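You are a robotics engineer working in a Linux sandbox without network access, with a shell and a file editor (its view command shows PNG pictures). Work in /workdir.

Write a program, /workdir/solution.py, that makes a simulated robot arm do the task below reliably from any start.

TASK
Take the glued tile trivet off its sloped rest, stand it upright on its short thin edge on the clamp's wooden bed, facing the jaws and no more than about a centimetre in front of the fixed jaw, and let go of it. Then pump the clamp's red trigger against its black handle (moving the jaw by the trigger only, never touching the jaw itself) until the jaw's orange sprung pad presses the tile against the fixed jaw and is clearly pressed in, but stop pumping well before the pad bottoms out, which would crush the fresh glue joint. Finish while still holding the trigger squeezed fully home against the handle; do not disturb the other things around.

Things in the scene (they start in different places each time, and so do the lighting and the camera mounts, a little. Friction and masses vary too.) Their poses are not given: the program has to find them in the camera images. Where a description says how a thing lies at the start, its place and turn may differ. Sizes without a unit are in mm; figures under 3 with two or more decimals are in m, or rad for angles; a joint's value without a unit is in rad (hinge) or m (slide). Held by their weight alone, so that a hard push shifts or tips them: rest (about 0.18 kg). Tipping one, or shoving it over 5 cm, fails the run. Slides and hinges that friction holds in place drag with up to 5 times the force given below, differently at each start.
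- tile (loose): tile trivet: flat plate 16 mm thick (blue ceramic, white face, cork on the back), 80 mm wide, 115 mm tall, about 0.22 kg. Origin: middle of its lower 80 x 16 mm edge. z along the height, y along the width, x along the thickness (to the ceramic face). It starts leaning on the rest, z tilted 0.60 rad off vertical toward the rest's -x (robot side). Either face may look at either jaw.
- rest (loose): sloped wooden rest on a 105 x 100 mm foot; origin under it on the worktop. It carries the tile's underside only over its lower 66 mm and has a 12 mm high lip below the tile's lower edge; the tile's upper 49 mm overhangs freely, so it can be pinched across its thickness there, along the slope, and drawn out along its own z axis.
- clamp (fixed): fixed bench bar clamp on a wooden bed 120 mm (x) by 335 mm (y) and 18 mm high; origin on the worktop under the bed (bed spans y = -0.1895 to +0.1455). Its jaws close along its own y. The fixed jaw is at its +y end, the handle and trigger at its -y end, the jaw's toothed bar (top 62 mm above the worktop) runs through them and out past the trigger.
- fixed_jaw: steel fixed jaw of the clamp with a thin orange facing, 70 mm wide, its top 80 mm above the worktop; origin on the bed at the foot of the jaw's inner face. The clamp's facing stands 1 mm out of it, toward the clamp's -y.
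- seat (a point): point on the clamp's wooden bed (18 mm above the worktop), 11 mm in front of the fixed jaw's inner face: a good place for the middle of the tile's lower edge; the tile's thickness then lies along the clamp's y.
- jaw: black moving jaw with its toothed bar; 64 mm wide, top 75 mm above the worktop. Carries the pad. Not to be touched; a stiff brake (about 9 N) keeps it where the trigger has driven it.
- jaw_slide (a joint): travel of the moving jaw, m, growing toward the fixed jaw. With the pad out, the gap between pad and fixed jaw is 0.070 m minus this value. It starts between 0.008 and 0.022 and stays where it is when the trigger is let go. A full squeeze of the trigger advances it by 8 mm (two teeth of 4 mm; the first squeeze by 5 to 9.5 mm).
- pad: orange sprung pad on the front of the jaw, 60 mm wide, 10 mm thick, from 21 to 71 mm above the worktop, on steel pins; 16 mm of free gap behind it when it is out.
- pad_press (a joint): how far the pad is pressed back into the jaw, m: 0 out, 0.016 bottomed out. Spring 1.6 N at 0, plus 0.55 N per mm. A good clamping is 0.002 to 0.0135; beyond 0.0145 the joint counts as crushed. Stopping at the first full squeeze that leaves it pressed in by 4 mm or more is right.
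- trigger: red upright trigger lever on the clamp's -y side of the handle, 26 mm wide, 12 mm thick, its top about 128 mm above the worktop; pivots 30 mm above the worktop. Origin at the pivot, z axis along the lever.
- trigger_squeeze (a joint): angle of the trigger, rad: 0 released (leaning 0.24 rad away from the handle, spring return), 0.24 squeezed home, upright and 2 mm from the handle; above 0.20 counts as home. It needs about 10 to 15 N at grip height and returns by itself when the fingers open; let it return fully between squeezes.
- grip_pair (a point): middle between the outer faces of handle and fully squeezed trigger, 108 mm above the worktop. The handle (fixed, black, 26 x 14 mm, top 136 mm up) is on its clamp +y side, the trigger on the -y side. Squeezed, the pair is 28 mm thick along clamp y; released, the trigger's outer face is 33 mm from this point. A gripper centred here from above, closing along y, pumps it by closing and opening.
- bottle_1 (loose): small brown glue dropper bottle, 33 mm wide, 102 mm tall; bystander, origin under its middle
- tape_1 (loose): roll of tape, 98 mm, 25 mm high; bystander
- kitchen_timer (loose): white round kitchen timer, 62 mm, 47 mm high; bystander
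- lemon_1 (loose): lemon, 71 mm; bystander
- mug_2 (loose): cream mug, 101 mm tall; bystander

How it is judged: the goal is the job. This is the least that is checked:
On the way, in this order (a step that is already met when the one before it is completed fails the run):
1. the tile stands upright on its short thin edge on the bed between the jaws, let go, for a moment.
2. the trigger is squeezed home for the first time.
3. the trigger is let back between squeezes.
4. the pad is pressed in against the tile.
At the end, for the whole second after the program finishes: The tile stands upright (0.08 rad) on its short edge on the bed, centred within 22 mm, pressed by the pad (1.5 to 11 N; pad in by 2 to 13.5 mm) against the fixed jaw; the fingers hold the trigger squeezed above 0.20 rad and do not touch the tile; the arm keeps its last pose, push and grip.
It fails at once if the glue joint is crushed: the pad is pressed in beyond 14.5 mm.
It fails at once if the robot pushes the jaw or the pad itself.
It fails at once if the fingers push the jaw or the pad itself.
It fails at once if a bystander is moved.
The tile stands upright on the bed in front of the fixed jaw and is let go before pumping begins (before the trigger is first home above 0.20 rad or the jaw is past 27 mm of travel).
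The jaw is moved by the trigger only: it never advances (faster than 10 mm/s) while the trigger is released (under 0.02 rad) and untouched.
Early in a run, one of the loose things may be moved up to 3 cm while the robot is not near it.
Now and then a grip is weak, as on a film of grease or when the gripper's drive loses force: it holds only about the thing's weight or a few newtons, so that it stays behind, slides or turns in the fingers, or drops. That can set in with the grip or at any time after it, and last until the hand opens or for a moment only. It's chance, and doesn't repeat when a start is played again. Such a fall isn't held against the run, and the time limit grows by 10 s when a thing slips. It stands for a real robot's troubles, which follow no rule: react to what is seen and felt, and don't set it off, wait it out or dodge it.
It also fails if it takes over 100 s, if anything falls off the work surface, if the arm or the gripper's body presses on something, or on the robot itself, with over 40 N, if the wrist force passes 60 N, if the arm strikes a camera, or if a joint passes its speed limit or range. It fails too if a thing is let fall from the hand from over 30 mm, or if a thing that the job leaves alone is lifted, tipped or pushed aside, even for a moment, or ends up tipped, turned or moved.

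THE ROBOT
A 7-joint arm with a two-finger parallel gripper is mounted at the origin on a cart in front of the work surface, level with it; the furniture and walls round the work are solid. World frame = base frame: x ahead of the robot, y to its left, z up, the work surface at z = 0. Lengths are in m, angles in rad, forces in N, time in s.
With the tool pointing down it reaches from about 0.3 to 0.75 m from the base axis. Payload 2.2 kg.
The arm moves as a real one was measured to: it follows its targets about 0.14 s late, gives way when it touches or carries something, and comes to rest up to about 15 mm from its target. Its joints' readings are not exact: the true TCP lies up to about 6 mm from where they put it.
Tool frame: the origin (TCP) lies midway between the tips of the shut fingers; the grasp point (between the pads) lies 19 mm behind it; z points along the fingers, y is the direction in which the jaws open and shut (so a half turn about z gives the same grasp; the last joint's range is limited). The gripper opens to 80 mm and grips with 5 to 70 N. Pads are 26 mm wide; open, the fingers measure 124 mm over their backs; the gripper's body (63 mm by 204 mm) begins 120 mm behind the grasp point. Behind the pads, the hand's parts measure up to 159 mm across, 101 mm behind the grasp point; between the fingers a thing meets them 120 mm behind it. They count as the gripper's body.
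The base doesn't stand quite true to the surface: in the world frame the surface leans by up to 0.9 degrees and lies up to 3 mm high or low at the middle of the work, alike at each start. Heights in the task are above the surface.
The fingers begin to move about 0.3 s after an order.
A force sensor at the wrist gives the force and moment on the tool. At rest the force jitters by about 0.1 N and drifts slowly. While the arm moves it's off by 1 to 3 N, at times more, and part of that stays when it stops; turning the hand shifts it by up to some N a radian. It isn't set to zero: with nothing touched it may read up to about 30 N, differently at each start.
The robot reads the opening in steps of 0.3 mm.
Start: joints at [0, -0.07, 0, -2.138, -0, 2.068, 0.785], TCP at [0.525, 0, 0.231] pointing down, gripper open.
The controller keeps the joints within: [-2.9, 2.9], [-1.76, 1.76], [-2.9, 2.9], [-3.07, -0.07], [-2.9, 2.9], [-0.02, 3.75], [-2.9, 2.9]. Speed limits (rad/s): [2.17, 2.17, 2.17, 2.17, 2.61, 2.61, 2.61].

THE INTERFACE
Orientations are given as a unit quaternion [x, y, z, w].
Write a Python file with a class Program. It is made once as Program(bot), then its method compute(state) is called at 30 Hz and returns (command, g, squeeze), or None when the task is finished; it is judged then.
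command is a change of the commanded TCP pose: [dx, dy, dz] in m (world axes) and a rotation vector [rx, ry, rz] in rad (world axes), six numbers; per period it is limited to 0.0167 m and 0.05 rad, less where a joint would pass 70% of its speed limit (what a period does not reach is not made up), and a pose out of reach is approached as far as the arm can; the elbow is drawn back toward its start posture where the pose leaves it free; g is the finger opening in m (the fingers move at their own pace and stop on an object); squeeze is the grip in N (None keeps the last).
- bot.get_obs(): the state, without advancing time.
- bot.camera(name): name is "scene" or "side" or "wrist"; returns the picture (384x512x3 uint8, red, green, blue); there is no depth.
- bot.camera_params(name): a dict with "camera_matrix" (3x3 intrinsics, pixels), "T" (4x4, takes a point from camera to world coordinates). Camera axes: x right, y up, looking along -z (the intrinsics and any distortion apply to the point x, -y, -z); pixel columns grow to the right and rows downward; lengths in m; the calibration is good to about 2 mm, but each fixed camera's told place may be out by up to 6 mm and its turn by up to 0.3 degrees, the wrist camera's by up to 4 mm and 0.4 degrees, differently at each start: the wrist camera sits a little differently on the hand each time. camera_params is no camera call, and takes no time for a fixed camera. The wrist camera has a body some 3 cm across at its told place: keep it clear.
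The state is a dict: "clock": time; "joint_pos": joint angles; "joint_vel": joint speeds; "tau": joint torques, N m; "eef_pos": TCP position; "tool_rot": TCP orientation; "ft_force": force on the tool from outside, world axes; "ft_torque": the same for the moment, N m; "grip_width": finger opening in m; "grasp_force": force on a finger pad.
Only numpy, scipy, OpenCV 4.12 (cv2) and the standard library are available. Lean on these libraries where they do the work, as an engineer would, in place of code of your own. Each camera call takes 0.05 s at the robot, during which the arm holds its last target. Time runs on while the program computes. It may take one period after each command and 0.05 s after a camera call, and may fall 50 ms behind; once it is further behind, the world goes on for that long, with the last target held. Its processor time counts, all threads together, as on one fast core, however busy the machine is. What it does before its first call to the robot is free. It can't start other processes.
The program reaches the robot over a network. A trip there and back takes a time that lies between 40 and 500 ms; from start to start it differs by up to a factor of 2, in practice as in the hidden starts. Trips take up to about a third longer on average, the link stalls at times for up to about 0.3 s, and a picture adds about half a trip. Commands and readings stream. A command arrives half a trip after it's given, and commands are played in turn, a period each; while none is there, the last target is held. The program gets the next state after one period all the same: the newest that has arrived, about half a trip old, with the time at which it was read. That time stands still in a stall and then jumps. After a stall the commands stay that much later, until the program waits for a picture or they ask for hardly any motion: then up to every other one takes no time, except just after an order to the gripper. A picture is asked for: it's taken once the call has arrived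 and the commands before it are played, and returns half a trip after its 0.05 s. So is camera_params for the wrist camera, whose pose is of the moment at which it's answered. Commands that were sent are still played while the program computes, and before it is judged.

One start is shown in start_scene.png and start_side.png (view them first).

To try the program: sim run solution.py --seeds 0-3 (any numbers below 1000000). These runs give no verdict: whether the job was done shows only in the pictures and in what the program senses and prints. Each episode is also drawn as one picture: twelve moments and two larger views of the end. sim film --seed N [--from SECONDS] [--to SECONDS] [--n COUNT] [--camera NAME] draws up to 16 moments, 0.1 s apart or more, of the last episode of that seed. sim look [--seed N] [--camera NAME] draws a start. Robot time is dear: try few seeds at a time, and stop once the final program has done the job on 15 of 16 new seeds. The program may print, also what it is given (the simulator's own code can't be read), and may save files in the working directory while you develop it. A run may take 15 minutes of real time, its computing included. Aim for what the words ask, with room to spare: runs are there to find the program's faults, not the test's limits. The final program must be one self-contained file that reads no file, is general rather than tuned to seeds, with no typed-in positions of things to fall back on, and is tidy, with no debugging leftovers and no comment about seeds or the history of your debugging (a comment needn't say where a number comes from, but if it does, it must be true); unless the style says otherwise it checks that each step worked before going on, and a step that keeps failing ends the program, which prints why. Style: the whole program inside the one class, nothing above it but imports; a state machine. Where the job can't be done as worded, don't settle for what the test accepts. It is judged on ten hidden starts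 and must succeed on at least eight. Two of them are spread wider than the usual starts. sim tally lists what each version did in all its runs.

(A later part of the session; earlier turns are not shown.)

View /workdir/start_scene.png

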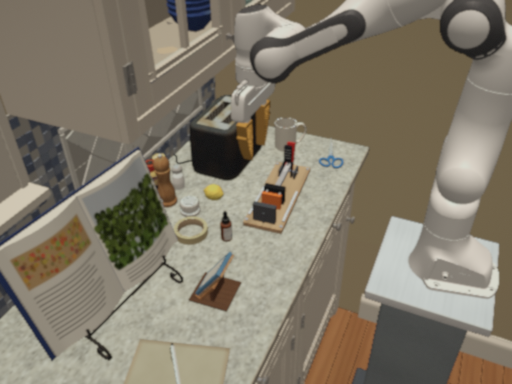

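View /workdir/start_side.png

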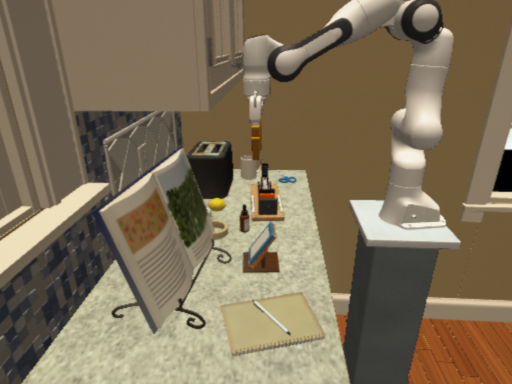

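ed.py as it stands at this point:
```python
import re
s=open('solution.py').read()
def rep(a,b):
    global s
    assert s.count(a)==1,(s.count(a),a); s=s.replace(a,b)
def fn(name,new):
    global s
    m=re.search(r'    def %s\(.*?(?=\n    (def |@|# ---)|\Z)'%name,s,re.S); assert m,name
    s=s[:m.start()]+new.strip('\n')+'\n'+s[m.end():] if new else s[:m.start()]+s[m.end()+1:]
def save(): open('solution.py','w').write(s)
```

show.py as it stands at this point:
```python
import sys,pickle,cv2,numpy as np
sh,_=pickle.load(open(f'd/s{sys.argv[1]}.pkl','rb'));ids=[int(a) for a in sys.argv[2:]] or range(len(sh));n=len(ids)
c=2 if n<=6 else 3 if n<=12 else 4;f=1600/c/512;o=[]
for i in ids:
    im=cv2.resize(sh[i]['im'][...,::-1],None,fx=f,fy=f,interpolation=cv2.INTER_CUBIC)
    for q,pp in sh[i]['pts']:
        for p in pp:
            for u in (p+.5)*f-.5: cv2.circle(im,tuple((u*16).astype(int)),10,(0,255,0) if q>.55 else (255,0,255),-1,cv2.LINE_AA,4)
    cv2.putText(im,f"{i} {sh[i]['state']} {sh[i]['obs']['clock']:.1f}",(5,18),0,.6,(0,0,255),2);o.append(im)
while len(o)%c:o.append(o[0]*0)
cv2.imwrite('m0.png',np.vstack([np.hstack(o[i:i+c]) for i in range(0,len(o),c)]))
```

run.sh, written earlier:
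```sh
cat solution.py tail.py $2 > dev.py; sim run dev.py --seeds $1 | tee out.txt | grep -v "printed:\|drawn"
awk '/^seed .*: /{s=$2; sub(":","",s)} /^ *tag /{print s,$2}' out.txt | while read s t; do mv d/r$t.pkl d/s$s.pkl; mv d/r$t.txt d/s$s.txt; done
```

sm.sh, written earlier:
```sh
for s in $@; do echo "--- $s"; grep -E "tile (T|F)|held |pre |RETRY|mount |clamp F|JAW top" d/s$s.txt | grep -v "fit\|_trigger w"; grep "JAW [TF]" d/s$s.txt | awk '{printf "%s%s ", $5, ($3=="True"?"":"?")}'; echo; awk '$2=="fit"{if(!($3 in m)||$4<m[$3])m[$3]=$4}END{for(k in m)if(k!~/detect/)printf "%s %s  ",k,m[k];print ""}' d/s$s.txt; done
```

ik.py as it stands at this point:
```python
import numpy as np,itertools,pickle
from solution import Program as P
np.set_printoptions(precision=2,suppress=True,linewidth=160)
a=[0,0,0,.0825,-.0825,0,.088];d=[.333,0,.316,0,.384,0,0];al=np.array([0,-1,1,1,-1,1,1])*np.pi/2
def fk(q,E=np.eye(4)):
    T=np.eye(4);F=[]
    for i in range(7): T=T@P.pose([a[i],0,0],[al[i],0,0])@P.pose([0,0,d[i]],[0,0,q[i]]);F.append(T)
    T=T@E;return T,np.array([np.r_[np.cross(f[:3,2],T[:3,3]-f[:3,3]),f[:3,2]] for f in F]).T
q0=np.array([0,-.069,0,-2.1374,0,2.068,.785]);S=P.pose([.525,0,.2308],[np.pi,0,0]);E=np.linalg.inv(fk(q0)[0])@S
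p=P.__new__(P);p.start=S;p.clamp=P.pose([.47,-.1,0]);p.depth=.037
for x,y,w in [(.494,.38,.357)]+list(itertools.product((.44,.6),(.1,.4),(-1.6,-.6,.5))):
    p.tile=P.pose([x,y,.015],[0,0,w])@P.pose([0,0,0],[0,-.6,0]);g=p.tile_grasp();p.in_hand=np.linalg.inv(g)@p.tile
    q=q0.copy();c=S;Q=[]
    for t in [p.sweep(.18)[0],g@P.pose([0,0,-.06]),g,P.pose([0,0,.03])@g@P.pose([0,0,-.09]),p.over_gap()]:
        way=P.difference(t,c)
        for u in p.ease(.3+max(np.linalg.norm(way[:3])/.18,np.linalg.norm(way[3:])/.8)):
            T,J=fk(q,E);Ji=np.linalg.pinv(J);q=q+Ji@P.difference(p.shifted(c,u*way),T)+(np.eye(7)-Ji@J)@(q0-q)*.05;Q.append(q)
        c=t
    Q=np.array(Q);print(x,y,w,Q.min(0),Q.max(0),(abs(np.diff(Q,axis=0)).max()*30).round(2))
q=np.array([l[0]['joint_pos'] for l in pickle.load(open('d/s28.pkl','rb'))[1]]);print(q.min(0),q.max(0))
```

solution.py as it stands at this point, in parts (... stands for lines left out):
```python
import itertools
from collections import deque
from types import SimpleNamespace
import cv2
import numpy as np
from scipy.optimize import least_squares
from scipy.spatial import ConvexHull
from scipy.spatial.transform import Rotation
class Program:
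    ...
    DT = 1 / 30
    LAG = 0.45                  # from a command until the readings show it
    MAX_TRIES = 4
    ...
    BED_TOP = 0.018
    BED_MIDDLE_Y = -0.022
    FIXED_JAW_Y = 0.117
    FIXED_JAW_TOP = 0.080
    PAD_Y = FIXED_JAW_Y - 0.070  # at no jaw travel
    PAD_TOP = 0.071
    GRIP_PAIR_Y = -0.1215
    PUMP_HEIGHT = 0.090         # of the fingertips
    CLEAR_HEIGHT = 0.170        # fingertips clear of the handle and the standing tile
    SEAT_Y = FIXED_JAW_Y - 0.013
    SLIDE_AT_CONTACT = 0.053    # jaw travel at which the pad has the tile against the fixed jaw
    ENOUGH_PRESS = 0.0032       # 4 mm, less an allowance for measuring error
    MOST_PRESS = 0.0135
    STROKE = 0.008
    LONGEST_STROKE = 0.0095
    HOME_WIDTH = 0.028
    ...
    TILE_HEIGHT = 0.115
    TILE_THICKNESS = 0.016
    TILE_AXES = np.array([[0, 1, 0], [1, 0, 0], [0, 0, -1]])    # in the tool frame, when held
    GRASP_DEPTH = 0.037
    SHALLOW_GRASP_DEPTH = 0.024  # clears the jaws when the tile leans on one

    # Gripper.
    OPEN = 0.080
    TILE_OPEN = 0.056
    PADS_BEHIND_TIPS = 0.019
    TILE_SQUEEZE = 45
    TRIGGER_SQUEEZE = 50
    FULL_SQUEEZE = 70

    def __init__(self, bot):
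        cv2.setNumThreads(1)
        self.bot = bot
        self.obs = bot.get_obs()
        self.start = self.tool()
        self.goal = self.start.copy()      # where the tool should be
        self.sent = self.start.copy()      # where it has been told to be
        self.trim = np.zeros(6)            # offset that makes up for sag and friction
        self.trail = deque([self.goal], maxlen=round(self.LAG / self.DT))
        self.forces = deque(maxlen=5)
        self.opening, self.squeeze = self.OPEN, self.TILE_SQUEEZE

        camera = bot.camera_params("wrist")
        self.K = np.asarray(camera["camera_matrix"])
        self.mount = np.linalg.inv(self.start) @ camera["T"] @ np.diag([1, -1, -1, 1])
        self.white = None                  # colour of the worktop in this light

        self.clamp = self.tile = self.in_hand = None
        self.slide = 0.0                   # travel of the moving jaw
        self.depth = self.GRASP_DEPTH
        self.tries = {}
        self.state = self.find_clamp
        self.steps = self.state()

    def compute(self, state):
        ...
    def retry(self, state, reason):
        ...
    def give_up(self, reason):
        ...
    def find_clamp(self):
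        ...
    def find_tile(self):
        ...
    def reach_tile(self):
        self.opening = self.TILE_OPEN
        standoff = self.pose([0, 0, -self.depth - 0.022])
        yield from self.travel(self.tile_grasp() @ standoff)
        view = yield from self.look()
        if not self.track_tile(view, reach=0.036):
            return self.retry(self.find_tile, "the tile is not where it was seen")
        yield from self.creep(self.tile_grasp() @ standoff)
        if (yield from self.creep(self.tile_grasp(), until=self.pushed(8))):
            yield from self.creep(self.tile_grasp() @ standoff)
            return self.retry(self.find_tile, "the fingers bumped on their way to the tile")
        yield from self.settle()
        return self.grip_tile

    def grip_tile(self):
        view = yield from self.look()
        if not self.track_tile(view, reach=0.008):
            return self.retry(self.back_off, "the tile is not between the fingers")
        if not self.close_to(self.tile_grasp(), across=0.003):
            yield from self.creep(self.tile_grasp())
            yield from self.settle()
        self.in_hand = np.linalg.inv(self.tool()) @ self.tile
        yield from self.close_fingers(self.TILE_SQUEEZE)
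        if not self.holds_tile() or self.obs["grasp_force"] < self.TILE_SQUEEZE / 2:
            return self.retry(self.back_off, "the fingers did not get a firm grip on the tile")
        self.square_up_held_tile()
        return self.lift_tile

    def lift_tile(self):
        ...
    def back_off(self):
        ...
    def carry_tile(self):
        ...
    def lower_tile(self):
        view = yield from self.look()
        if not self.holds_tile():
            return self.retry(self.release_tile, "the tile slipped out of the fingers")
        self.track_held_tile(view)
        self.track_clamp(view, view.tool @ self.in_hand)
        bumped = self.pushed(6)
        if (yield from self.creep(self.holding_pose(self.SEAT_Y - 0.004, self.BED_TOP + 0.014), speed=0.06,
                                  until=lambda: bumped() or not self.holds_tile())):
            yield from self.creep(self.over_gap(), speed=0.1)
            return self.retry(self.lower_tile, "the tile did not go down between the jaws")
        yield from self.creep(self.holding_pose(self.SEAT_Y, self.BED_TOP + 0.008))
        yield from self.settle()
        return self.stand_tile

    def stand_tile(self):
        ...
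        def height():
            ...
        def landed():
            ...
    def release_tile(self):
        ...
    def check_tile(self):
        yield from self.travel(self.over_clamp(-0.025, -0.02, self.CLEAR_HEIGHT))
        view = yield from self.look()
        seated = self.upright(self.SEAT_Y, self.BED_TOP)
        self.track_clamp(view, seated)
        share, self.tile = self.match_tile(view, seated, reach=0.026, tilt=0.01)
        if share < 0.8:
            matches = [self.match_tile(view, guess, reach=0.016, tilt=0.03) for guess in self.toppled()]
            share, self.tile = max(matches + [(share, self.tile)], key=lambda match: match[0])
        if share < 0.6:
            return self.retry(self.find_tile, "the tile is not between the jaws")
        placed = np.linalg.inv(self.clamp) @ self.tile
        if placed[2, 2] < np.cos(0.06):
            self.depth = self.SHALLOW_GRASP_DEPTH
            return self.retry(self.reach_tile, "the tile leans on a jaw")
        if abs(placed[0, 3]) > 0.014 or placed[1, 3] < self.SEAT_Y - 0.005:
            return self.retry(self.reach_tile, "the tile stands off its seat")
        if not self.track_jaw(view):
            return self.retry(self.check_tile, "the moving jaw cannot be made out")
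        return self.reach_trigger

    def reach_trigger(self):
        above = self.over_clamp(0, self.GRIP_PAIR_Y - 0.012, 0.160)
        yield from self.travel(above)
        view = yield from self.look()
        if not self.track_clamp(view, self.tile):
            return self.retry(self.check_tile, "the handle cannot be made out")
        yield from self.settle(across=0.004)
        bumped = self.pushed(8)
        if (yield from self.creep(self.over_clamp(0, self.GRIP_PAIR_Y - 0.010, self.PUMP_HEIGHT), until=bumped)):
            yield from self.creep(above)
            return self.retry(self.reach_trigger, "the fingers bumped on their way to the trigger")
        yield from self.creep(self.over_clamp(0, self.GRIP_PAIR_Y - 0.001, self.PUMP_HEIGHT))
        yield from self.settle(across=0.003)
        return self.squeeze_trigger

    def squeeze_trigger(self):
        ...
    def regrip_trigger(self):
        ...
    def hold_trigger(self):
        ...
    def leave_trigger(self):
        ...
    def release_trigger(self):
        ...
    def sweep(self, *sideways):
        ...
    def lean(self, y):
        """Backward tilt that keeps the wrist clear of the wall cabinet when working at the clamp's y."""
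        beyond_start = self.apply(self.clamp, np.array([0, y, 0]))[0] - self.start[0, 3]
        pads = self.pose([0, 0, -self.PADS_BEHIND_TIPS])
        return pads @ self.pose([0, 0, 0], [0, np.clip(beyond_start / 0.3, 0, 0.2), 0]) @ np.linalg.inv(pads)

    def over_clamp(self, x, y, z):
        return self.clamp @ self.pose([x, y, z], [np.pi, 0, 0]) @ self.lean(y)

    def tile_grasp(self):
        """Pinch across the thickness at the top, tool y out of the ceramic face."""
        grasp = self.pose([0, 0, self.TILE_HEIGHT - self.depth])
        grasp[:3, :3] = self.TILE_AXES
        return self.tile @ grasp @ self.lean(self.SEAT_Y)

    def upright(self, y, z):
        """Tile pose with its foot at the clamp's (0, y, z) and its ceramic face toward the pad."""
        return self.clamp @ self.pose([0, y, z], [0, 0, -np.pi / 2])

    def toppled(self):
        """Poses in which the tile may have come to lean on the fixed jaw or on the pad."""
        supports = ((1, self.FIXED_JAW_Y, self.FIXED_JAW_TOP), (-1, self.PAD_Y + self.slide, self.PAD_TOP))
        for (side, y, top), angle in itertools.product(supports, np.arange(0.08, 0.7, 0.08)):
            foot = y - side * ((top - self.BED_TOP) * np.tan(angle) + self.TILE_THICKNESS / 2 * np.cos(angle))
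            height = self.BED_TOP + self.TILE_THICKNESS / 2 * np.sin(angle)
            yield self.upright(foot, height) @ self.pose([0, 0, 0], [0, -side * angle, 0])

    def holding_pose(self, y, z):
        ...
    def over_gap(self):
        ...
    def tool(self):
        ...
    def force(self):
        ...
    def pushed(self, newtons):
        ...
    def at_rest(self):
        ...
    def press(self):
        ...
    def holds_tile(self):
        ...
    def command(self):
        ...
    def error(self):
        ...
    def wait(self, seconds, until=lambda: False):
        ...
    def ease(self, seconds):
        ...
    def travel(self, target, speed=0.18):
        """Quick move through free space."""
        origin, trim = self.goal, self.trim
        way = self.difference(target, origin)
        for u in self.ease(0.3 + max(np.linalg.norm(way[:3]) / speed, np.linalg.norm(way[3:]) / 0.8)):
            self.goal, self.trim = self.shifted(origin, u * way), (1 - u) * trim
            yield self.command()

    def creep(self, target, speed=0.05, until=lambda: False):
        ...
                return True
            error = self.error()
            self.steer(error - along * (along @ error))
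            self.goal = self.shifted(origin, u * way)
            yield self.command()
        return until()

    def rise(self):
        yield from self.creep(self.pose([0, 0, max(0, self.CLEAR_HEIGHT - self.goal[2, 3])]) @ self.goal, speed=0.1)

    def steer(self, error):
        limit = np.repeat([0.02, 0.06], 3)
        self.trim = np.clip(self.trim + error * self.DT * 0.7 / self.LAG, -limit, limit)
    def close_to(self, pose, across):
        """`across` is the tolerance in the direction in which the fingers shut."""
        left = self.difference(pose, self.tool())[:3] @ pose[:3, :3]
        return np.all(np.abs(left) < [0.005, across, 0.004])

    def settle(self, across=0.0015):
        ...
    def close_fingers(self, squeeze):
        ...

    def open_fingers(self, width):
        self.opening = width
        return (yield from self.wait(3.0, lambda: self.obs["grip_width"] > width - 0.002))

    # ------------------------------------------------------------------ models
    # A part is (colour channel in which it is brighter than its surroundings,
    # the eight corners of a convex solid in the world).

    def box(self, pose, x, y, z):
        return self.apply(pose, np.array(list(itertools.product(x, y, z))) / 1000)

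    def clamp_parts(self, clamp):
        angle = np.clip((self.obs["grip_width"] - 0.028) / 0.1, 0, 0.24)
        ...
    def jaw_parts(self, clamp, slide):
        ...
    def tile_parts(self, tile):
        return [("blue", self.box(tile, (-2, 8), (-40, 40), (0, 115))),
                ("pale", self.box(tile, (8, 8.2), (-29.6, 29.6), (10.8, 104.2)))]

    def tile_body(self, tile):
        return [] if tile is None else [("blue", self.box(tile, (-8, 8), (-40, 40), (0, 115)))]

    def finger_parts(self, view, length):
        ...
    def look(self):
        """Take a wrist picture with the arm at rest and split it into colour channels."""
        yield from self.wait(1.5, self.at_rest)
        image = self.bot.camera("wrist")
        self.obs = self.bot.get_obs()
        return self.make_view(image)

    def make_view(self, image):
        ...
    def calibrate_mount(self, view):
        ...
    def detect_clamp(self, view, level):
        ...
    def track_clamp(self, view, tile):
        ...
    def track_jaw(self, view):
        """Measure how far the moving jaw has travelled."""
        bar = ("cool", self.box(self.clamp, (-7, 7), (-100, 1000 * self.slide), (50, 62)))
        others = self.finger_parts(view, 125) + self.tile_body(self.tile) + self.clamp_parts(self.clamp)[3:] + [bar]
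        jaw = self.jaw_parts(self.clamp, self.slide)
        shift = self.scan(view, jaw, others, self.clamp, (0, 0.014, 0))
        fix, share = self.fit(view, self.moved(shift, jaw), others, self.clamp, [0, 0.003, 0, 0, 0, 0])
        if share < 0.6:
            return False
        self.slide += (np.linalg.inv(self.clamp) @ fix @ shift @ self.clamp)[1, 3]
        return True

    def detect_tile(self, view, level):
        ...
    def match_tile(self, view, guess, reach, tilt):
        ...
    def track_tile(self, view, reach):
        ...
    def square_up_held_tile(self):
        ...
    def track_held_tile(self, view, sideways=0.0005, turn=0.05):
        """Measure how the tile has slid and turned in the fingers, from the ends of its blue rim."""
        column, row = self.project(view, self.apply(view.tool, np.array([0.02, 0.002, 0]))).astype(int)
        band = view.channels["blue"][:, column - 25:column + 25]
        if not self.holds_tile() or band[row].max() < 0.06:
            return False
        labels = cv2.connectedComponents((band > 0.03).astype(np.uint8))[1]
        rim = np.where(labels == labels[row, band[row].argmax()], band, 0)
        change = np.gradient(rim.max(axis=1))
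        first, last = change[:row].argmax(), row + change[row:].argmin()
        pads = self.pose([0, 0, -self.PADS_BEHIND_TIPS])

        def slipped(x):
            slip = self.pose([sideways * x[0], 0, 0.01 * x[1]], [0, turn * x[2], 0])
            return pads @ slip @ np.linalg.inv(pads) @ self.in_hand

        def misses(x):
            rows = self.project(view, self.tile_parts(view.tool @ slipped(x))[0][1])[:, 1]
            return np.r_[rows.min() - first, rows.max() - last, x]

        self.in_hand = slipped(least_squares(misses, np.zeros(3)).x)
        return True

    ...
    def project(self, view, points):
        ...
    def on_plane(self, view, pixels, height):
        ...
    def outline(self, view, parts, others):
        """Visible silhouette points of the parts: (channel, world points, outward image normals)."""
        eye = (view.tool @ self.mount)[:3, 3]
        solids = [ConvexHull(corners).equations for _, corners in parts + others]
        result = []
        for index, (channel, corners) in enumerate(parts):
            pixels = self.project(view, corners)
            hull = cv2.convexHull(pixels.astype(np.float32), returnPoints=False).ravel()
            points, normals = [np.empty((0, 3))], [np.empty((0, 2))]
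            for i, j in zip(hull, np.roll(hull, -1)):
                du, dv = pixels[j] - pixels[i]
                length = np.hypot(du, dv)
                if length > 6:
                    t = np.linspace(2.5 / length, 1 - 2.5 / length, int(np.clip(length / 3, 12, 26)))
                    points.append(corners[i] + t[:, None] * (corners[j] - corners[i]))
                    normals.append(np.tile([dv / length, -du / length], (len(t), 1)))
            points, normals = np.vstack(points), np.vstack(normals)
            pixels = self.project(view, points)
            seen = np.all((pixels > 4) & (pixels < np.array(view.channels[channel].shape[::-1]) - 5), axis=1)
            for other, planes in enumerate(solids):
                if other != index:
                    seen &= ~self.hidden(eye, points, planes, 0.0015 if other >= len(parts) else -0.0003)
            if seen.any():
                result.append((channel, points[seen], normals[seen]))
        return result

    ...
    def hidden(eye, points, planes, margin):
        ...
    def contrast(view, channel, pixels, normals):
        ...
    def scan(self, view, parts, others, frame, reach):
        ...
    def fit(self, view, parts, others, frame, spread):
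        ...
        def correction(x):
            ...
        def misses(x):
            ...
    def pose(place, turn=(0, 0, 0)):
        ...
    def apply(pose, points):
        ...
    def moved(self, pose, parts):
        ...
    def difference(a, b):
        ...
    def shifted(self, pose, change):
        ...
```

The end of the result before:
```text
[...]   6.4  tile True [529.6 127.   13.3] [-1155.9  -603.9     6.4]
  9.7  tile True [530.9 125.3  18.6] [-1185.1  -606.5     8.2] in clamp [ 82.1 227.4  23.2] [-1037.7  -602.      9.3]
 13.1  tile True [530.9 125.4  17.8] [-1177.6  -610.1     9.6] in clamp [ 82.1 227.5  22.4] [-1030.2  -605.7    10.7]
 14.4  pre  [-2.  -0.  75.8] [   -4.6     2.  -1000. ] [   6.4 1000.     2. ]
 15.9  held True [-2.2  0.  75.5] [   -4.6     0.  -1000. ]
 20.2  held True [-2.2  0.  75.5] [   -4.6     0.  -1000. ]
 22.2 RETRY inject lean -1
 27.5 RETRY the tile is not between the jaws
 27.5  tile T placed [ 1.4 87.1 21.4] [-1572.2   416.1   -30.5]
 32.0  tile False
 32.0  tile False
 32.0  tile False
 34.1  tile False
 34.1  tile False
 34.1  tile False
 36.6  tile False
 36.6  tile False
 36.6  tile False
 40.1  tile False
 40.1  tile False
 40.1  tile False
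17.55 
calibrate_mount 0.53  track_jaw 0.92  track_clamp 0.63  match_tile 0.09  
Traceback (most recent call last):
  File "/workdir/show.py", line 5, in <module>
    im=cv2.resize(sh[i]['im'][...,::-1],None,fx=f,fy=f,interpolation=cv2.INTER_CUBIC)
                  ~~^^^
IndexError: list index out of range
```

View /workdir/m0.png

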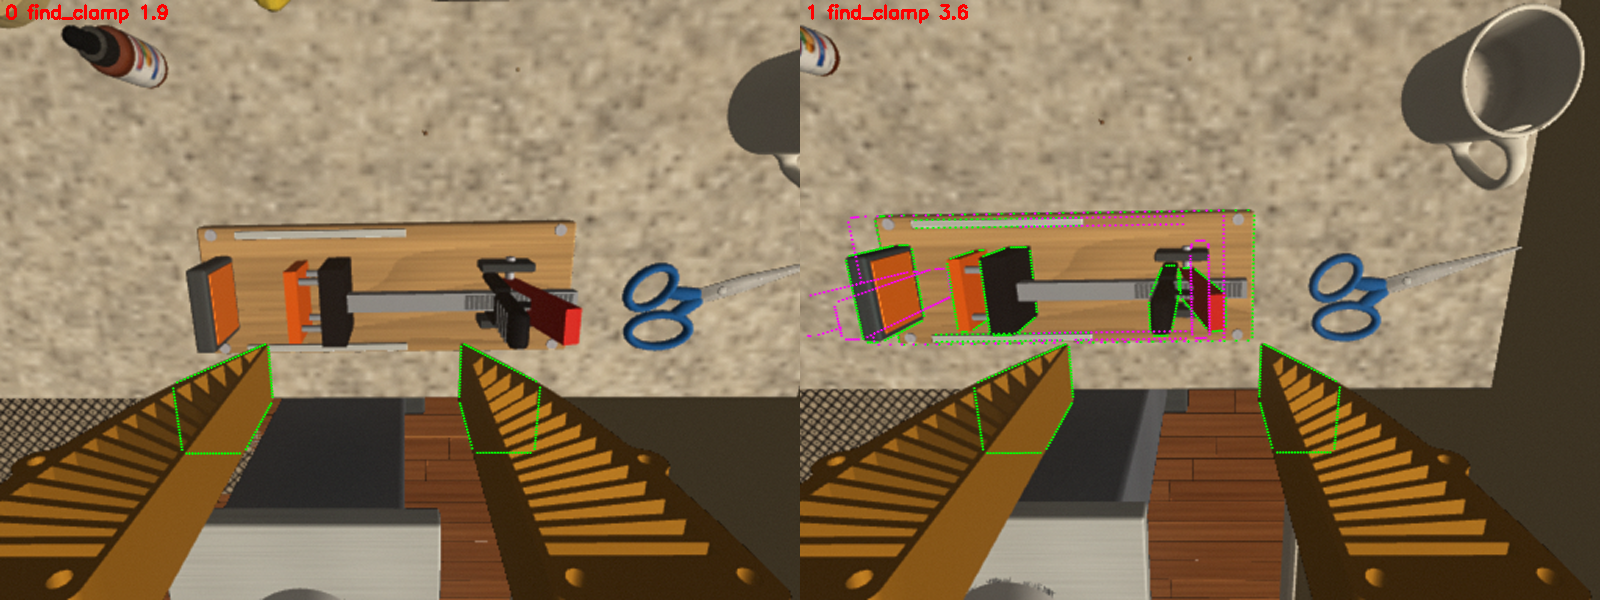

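```bash
cd /workdir; cat > t1.py <<'E'
import pickle,numpy as np,cv2
from solution import *
np.set_printoptions(precision=2,suppress=True)
sh,_=pickle.load(open('d/s27.pkl','rb'));a=[a for a in sh if a['state']=='check_tile'][0]
p=Program.__new__(Program);p.__dict__.update(a['mem']);p.obs=a['obs'];v=p.make_view(a['im']);p.track_clamp(v,None)
r=[p.match_tile(v,g,.016,.03) for g in p.toppled()]
for s,t in r: t=np.linalg.inv(p.clamp)@t;print(round(s,2),t[:3,3]*1e3,t[:3,2])
cv2.imwrite('m0.png',cv2.resize(np.hstack([a['im'],sh[-2]['im']])[...,::-1],None,fx=1.8,fy=1.8))
E
python3 t1.py
```

View /workdir/m0.png

```text
0.27 [16.66 97.47 14.75] [-0.02  0.03  1.  ]
0.28 [16.6  87.03 15.94] [-0.    0.13  0.99]
0.25 [-1.1  78.02 13.39] [0.01 0.23 0.97]
0.13 [-0.27 77.26 18.73] [-0.01  0.31  0.95]
0.16 [-2.04 70.27 16.3 ] [0.02 0.39 0.92]
0.1 [ 2.84 92.29 19.64] [0.01 0.46 0.89]
0.11 [ 3.28 88.68 26.77] [-0.    0.53  0.85]
0.1 [ 3.47 67.46 20.75] [0.02 0.6  0.8 ]
0.43 [-2.32 68.39 16.54] [-0.   -0.11  0.99]
0.44 [-1.6  68.87 23.4 ] [ 0.   -0.13  0.99]
0.49 [-2.15 73.05 14.45] [-0.02 -0.29  0.96]
0.55 [-1.79 71.62 18.93] [-0.   -0.28  0.96]
0.6 [ 1.23 87.27 19.42] [ 0.03 -0.4   0.91]
0.58 [ 3.75 95.66 26.06] [ 0.01 -0.48  0.88]
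0.57 [  5.5  105.09  24.75] [-0.01 -0.55  0.83]
0.53 [  6.16 113.6   21.34] [-0.02 -0.61  0.79]
```

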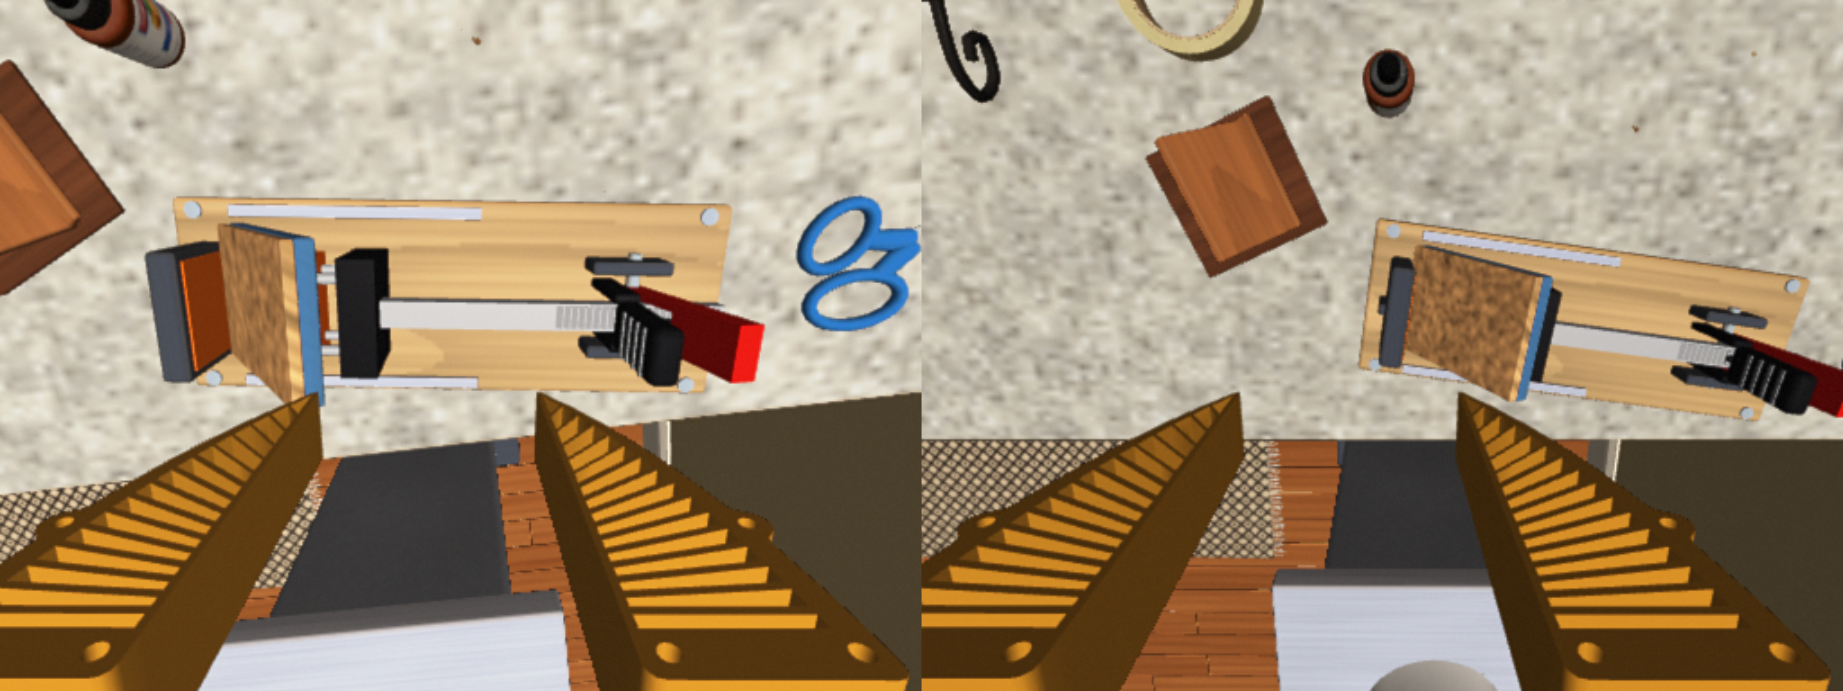

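```bash
cd /workdir; cat > e4.py <<'E'
from ed import *
rep("(10.8, 104.2)))]","(10.8, 104.2))),\n                (None, self.box(tile, (-8, -2), (-40, 40), (0, 115)))]                    # cork")
rep("""        for index, (channel, corners) in enumerate(parts):
""","""        for index, (channel, corners) in enumerate(parts):
            if channel is None:
                continue
""")
rep('else [("blue", self.box(tile, (-8, 8)','else [(None, self.box(tile, (-8, 8)')
rep('bar = ("cool",','bar = (None,')
rep("    # the eight corners of a convex solid in the world).","    # the eight corners of a convex solid in the world). A part without a\n    # channel only hides others.")
fn('lean','''
    def pitch(self, angle):
        """Turn of the tool about its pads' axis; positive leans the hand away from its camera side."""
        pads = self.pose([0, 0, -self.PADS_BEHIND_TIPS])
        return pads @ self.pose([0, 0, 0], [0, angle, 0]) @ np.linalg.inv(pads)

    def cabinet_pitch(self, y):
        """Pitch that keeps the wrist no nearer the wall cabinet than at the start, at the clamp's y."""
        beyond_start = self.apply(self.clamp, np.array([0, y, 0]))[0] - self.start[0, 3]
        return np.clip(beyond_start / 0.3, 0, 0.2)
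''')
rep("@ self.lean(y)","@ self.pitch(self.cabinet_pitch(y))")
fn('tile_grasp','''
    def tile_grasp(self):
        """Pinch across the thickness at the top, tool y out of the ceramic face."""
        grasp = self.pose([0, 0, self.TILE_HEIGHT - self.depth])
        grasp[:3, :3] = self.TILE_AXES
        return self.tile @ grasp @ self.pitch(self.grasp_pitch)

    def plan_grasp(self):
        """Choose the least pitch that leaves the wrist within easy reach while drawing the tile out."""
        for self.grasp_pitch in np.linspace(self.cabinet_pitch(self.SEAT_Y), 0.4, 9):
            wrist = self.apply(self.tile_grasp(), np.array([0, 0, -self.WRIST_BEHIND_TIPS - 0.09]))
            if 0.27 < np.hypot(wrist[0], wrist[1]) < 0.73:
                return
''')
rep("        self.depth = self.GRASP_DEPTH\n","        self.depth, self.grasp_pitch = self.GRASP_DEPTH, 0.0\n")
rep("    PADS_BEHIND_TIPS = 0.019\n","    PADS_BEHIND_TIPS = 0.019\n    WRIST_BEHIND_TIPS = 0.35\n")
rep("        standoff = self.pose(","        self.plan_grasp()\n        standoff = self.pose(")
rep("""        yield from self.creep(self.tile_grasp() @ standoff)
        if (""","""        yield from self.creep(self.tile_grasp() @ standoff)
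        yield from self.settle(across=0.008)
        if (""")
rep("        bumped = self.pushed(6)\n","        yield from self.settle(across=0.006)\n        bumped = self.pushed(6)\n")
rep("self.settle(across=0.004)","self.settle(across=0.005)")
rep("np.abs(left) < [0.005, across, 0.004]","np.abs(left) < np.array([3.5, 1, 2.5]) * across")
rep('"""`across` is the tolerance in the direction in which the fingers shut."""','"""`across` is the tolerance in the direction in which the fingers shut; the others are looser."""')
rep("self.close_to(self.tile_grasp(), across=0.003)","self.close_to(self.tile_grasp(), across=0.002)")
rep("self.settle(across=0.003)","self.settle(across=0.002)")
rep("""        pads = self.pose([0, 0, -self.PADS_BEHIND_TIPS])

        def slipped(x):
            slip = self.pose([sideways * x[0], 0, 0.01 * x[1]], [0, turn * x[2], 0])
            return pads @ slip @ np.linalg.inv(pads) @ self.in_hand
""","""
        def slipped(x):
            return self.pose([sideways * x[0], 0, 0.01 * x[1]]) @ self.pitch(turn * x[2]) @ self.in_hand
""")
rep("        yield from self.wait(1.5, self.at_rest)\n","        yield from self.arrive()\n")
rep("    def rise(self):",'''    def arrive(self):
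        """Wait for the arm to stop, and make up for any motion that the controller cut short."""
        yield from self.wait(1.3, self.at_rest)
        left = self.difference(self.goal, self.tool())
        if np.linalg.norm(left[:3]) > 0.028 or np.linalg.norm(left[3:]) > 0.07:
            target = self.goal
            self.goal, self.sent, self.trim = self.tool(), self.tool(), np.zeros(6)
            yield from self.travel(target, speed=0.06)
            yield from self.wait(1.3, self.at_rest)

    def rise(self):''')
rep("np.linalg.norm(way[3:]) / 0.8)","np.linalg.norm(way[3:]) / 0.7)")
save()
E
python3 e4.py; python3 t1.py | tail -8
sed -i 's/g=p.tile_grasp()/p.plan_grasp();g=p.tile_grasp()/; s/print(x,y,w,/print(x,y,w,round(p.grasp_pitch,2),/; s#)/.8))#)/.7))#; s/\[(.494,.38,.357)\]/[(.494,.38,.357),(.56,.19,-1.25),(.565,.307,-.33),(.5,.3,-.87),(.56,.33,-1.2),(.48,.13,.3)]/' ik.py; echo 'print(E[:3,3])' >> ik.py; python3 ik.py
bash run.sh 27 inj1.py;  bash sm.sh 27;  cp $(grep drawn out.txt | awk '{print $NF}') m1.png
```

View /workdir/m1.png

```text
0.43 [-2.32 68.39 16.54] [-0.   -0.11  0.99]
0.44 [-1.6  68.87 23.4 ] [ 0.   -0.13  0.99]
0.49 [-2.15 73.05 14.45] [-0.02 -0.29  0.96]
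0.56 [-1.76 71.61 18.91] [ 0.   -0.28  0.96]
0.96 [ 1.32 87.31 19.42] [ 0.03 -0.4   0.91]
0.98 [ 3.97 95.68 26.06] [ 0.01 -0.48  0.88]
0.98 [  5.64 105.05  24.74] [-0.01 -0.55  0.83]
0.88 [  6.13 113.48  21.31] [-0.02 -0.61  0.79]
0.494 0.38 0.357 0.0 [ 0.   -0.39 -0.02 -2.74 -1.69  2.03  0.28] [ 0.42  0.17  0.46 -2.14  0.07  3.01  1.13] 1.76
0.56 0.19 -1.25 0.0 [ 0.   -0.28 -0.05 -2.38 -0.68  1.77  0.78] [ 0.64  0.48  0.35 -1.7   0.07  2.19  1.51] 0.98
0.565 0.307 -0.33 0.0 [ 0.   -0.28 -0.02 -2.46 -1.15  2.03  0.78] [ 0.47  0.28  0.41 -2.14  0.07  2.51  1.19] 0.82
0.5 0.3 -0.87 0.0 [ 0.   -0.28 -0.03 -2.41 -0.81  1.89  0.78] [ 0.7   0.39  0.44 -1.92  0.07  2.22  1.49] 0.93
0.56 0.33 -1.2 0.1 [ 0.   -0.28 -0.05 -2.48 -0.68  1.72  0.78] [ 0.87  0.65  0.39 -1.41  0.07  2.32  1.58] 0.84
0.48 0.13 0.3 0.35 [ 0.   -1.   -1.71 -3.06 -0.75  2.03 -1.03] [ 1.44 -0.07  0.22 -2.14  0.07  3.31  1.13] 1.29
0.44 0.1 -1.6 0.0 [ 0.   -0.28 -0.06 -2.38 -0.57  1.72  0.78] [ 0.48  0.27  0.37 -1.98  0.07  2.18  1.77] 1.04
0.44 0.1 -0.6 0.0 [-0.02 -0.59 -0.02 -2.87 -1.12  2.03  0.78] [ 0.34 -0.07  0.55 -2.14  0.07  2.66  1.34] 1.02
0.44 0.1 0.5 0.25 [ 0.   -1.12 -1.55 -3.11 -0.73  2.03 -1.32] [ 1.08 -0.07  0.22 -2.14  0.07  3.1   1.13] 1.14
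0.44 0.4 -1.6 0.4 [ 0.   -0.44 -0.1  -2.78 -0.72  1.57  0.79] [ 1.12  0.68  0.49 -1.33  0.07  2.73  2.07] 0.99
0.44 0.4 -0.6 0.0 [ 0.   -0.28 -0.02 -2.48 -0.88  1.93  0.78] [ 0.81  0.39  0.53 -1.96  0.07  2.25  1.46] 0.86
0.44 0.4 0.5 0.0 [-0.01 -0.49 -0.02 -2.85 -1.86  2.03  0.14] [ 0.58  0.12  0.67 -2.14  0.07  3.14  1.17] 2.8
0.6 0.1 -1.6 0.0 [ 0.   -0.28 -0.07 -2.38 -0.54  1.62  0.78] [ 0.59  0.63  0.28 -1.39  0.07  2.18  1.53] 1.02
0.6 0.1 -0.6 0.0 [ 0.   -0.28 -0.02 -2.46 -1.21  2.03  0.78] [ 0.25  0.18  0.3  -2.14  0.07  2.6   1.21] 0.95
0.6 0.1 0.5 0.0 [ 0.   -0.56 -2.17 -2.79 -0.75  2.03 -1.04] [ 2.08 -0.07  0.22 -2.14  0.07  3.34  1.13] 2.12
0.6 0.4 -1.6 0.4 [-0.47 -0.28 -2.2  -2.31 -0.67  0.9   0.79] [2.09 2.21 0.38 1.83 1.45 2.17 1.83] 50.16
0.6 0.4 -0.6 0.0 [ 0.   -0.28 -0.03 -2.38 -0.84  1.99  0.78] [ 0.81  0.61  0.39 -1.64  0.07  2.25  1.28] 0.83
0.6 0.4 0.5 0.0 [-0.   -0.28 -0.01 -2.57 -1.32  2.03 -0.29] [ 0.45  0.38  0.38 -2.14  0.07  3.16  1.13] 1.57
[-0.33 -0.32 -0.18 -2.7  -1.93  2.03  0.45] [ 0.52  0.18  0.29 -2.14  0.06  3.07  1.32]
[-0.    0.    0.31]
seed 27: ran (42.38 s, 1.07 s of it while the program computed)
  peaks (forces smoothed over 0.04 s; joint_speed as a share of its limit): {'wrist_N': 3.28, 'joint_speed': 0.36}
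    tag 12176
    Trying again: the tile leans on a jaw.
    Trying again: the tile is not where it was seen.
    Stopped: the tile's white face is not in sight.
1 run
--- 27
  2.1  mount [-0.2 -3.1 -1.7  0.   0.  -0. ]
  5.3  tile True [529.3 128.5  13.2] [-1161.2  -600.7    10.4]
  8.5  tile True [530.9 124.7  17.3] [-1181.9  -603.3    12.6] in clamp [ 82.1 226.8  22. ] [-1034.5  -598.8    13.7]
 12.2  tile True [531.1 125.6  17.6] [-1177.9  -608.3    13.5] in clamp [ 82.2 227.7  22.2] [-1030.5  -603.8    14.6]
 13.5  pre  [-1.5 -0.6 75.2] [   -0.4     1.5 -1000. ] [   3.8 1000.     1.5]
 15.0  held True [-2.3  0.  76. ] [   -0.4     0.  -1000. ]
 19.1  held True [-2.2  0.  75.2] [   -1.4     0.  -1000. ]
 21.1 RETRY inject lean -1
 26.5 RETRY the tile leans on a jaw
 26.5  tile T placed [ 2.4 86.5 25.3] [-1575.    421.5   -27.8]
 28.9  tile False [432.4  -1.8  21.3] [-1721.4   415.9   -24.3] in clamp [ 2.4 86.5 25.3] [-1575.    421.5   -27.8]
 28.9 RETRY the tile is not where it was seen
 32.3  tile False
 32.3  tile False
 32.3  tile False
 35.1  tile False
 35.1  tile False
 35.1  tile False
 37.9  tile False
 37.9  tile False
 37.9  tile False
 41.0  tile False
 41.0  tile False
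 41.0  tile False
17.55 
calibrate_mount 0.53  track_jaw 0.92  track_clamp 0.62  match_tile 0.05
```

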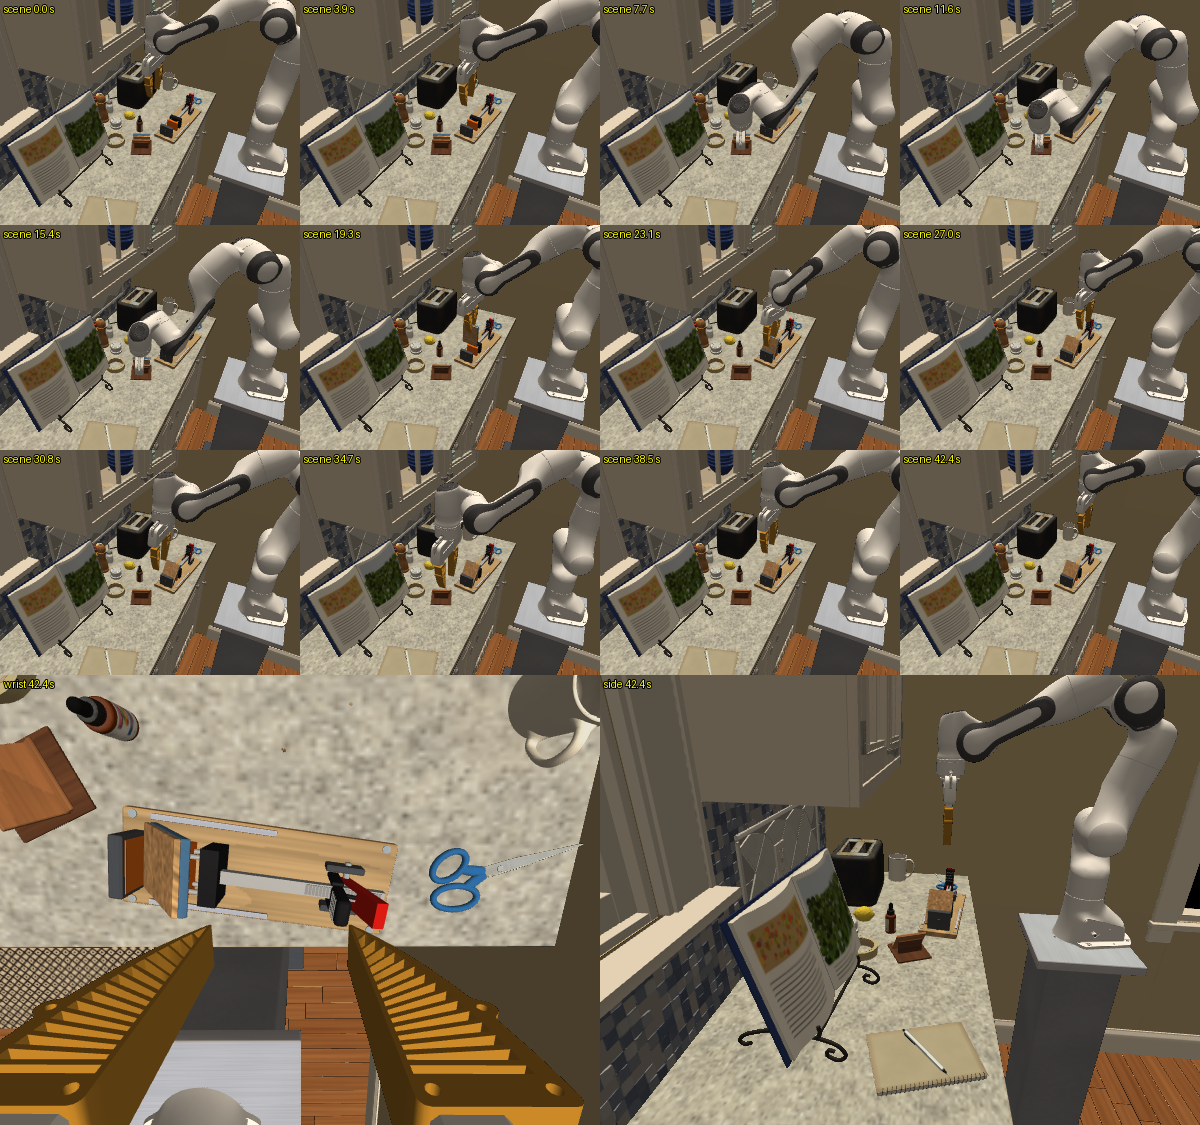

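```bash
cd /workdir; cat > e5.py <<'E'
from ed import *
fn('track_tile','''
    def best_match(self, view, expected, reach, alternatives):
        """Match the tile where it is expected, and only if that fits badly, try the alternatives."""
        matches = [self.match_tile(view, expected, reach, tilt=0.004)]
        if matches[0][0] < 0.65:
            matches += [self.match_tile(view, guess, reach=0.016, tilt=0.03) for guess in alternatives]
        share, tile = max(matches, key=lambda match: match[0])
        if share < 0.55:
            return False
        self.tile = tile
        return True

    def track_tile(self, view, reach):
        top = self.pose([0, 0, self.TILE_HEIGHT])
        other_leans = [self.tile @ top @ self.pose([0, 0, 0], [0, angle, 0]) @ np.linalg.inv(top)
                       for angle in np.linspace(-0.24, 0.24, 7)]
        return self.best_match(view, self.tile, reach, other_leans)
''')
import ed,re
a=ed.s.index("        share, self.tile = self.match_tile(view, seated");b=ed.s.index('            return self.retry(self.find_tile, "the tile is not between the jaws")')
ed.s=ed.s[:a]+"        if not self.best_match(view, seated, 0.026, self.toppled()):\n"+ed.s[b:]
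rep("WRIST_BEHIND_TIPS = 0.35","WRIST_BEHIND_TIPS = 0.31")
rep("0.27 < np.hypot(wrist[0], wrist[1]) < 0.73","0.29 < np.hypot(wrist[0], wrist[1]) < 0.72")
save()
E
python3 e5.py
cat > inj2.py <<'E'
    def plan_grasp(s): s.grasp_pitch=0.35
    def lift_tile(s):
        if not hasattr(s,'did'):
            s.did=1; s.say('RETRY inject: tile left behind')
            yield from s.open_fingers(.018); yield from s.wait(.5)
        return (yield from super().lift_tile())
E
bash run.sh 27 inj1.py; bash run.sh 26 inj2.py; bash sm.sh 27 26;  python3 show.py 26 $(seq 2 17)
```

View /workdir/m0.png

```text
seed 27: ran (69.68 s, 2.27 s of it while the program computed)
  peaks (forces smoothed over 0.04 s; joint_speed as a share of its limit): {'wrist_N': 12.43, 'joint_speed': 0.41}
    tag 12176
    Trying again: the tile leans on a jaw.
    Done: trigger held home, pad pressed in by about 3.8 mm.
1 run
seed 26: ran (64.04 s, 0.89 s of it while the program computed)
  peaks (forces smoothed over 0.04 s; joint_speed as a share of its limit): {'wrist_N': 8.25, 'joint_speed': 0.48}
    tag 24190
    Trying again: the tile did not come with the hand.
    Done: trigger held home, pad pressed in by about 3.9 mm.
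1 run
--- 27
  2.1  mount [-0.2 -3.1 -1.7  0.   0.  -0. ]
  6.3  tile True [529.4 127.6  13.2] [-1160.3  -602.3     9.5]
  9.5  tile True [531.  125.   18.2] [-1187.7  -606.6    12.5] in clamp [ 82.2 227.1  22.8] [-1040.3  -602.1    13.6]
 13.0  tile True [531.7 123.4  16.3] [-1177.8  -619.9    36.6] in clamp [ 83.1 225.7  21. ] [-1030.4  -615.5    37.7]
 14.5  pre  [-2.1  0.7 77.6] [ -28.6   -7.1 -999.6] [  8.4 999.9  -7.3]
 16.1  held True [-2.5  0.  78.1] [ -28.6    0.  -999.6]
 20.2  held True [-2.5  0.  78.1] [ -28.3    0.  -999.6]
 22.2 RETRY inject lean -1
 27.4 RETRY the tile leans on a jaw
 27.4  tile T placed [-0.9 88.3 17.4] [-1575.9   417.4   -33.4]
 29.8  tile True [437.2  25.8  17.4] [-1704.4   633.9    16.8] in clamp [  3.1 114.6  21.7] [-1558.8   639.5    12.8]
 33.7  tile True [437.8  22.7  19.9] [-1710.    631.3     1.4] in clamp [  4.2 111.7  24.2] [-1564.4   636.9    -2.7]
 35.2  pre  [-2.4  1.1 87.8] [   6.7  -10.9 -999.9] [ -3.9 999.9 -10.9]
 36.8  held True [-1.6  0.  87.8] [    6.7     0.  -1000. ]
 40.7  held True [-2.4  0.  87.1] [  14.1    0.  -999.9]
 44.4  held True [-2.4  0.  87.1] [  14.3    0.  -999.9]
 49.5  tile T placed [  0.6 106.9  15.1] [-1571.6     5.3     2.6]
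17.55 17.92 25.53 33.38 41.15 49.26 56.81 
calibrate_mount 0.53  track_jaw 0.92  track_clamp 0.64  match_tile 0.06  
--- 26
  2.2  mount [ 3.2  0.7  0.7 -0.   0.  -0. ]
  6.1  tile True [560.9 196.3  11.8] [-1233.   -597.2     6.1]
  9.4  tile True [562.9 191.8  17.2] [-1246.7  -597.7     6.3] in clamp [ 90.5 306.4  19.3] [-1314.9  -597.8     2.5]
 13.0  tile True [563.  191.6  18. ] [-1251.4  -607.5     5.6] in clamp [ 90.6 306.1  20.1] [-1319.5  -607.6     1.8]
 14.3  pre  [-36.1   1.   72.5] [ 350.3   -5.2 -936.6] [  -0.7 1000.    -5.9]
 14.3 RETRY inject: tile left behind
 17.1  held True [-42.5   0.   90.2] [ 350.2    0.  -936.7]
 17.8 RETRY the tile did not come with the hand
 20.5  tile True [561.2 192.7  17.5] [-1252.6  -608.9     6.5] in clamp [ 88.9 307.4  19.6] [-1320.7  -609.      2.7]
 21.7  tile True [561.7 192.6  17.2] [-1247.7  -609.3     7. ] in clamp [ 89.3 307.2  19.3] [-1315.8  -609.4     3.2]
 24.5  tile True [562.2 193.2  18. ] [-1249.6  -612.2     8.7] in clamp [ 89.9 307.7  20.1] [-1317.7  -612.3     4.9]
 26.0  pre  [-33.7  -0.2  72. ] [ 344.6   -4.1 -938.7] [   0.9 1000.    -4.1]
 27.6  held True [-34.2   0.   71.5] [ 344.6    0.  -938.7]
 32.3  held True [-34.2   0.   71.6] [ 344.4    0.  -938.8]
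 36.0  held True [-34.2   0.   71.6] [ 344.3    0.  -938.9]
 41.5  tile T placed [  1.1 106.5  14.8] [-1577.7     3.8     2.8]
20.05 20.44 25.74 33.30 41.09 48.95 56.91 
calibrate_mount 0.57  track_jaw 0.93  track_clamp 0.66  match_tile 0.78
```

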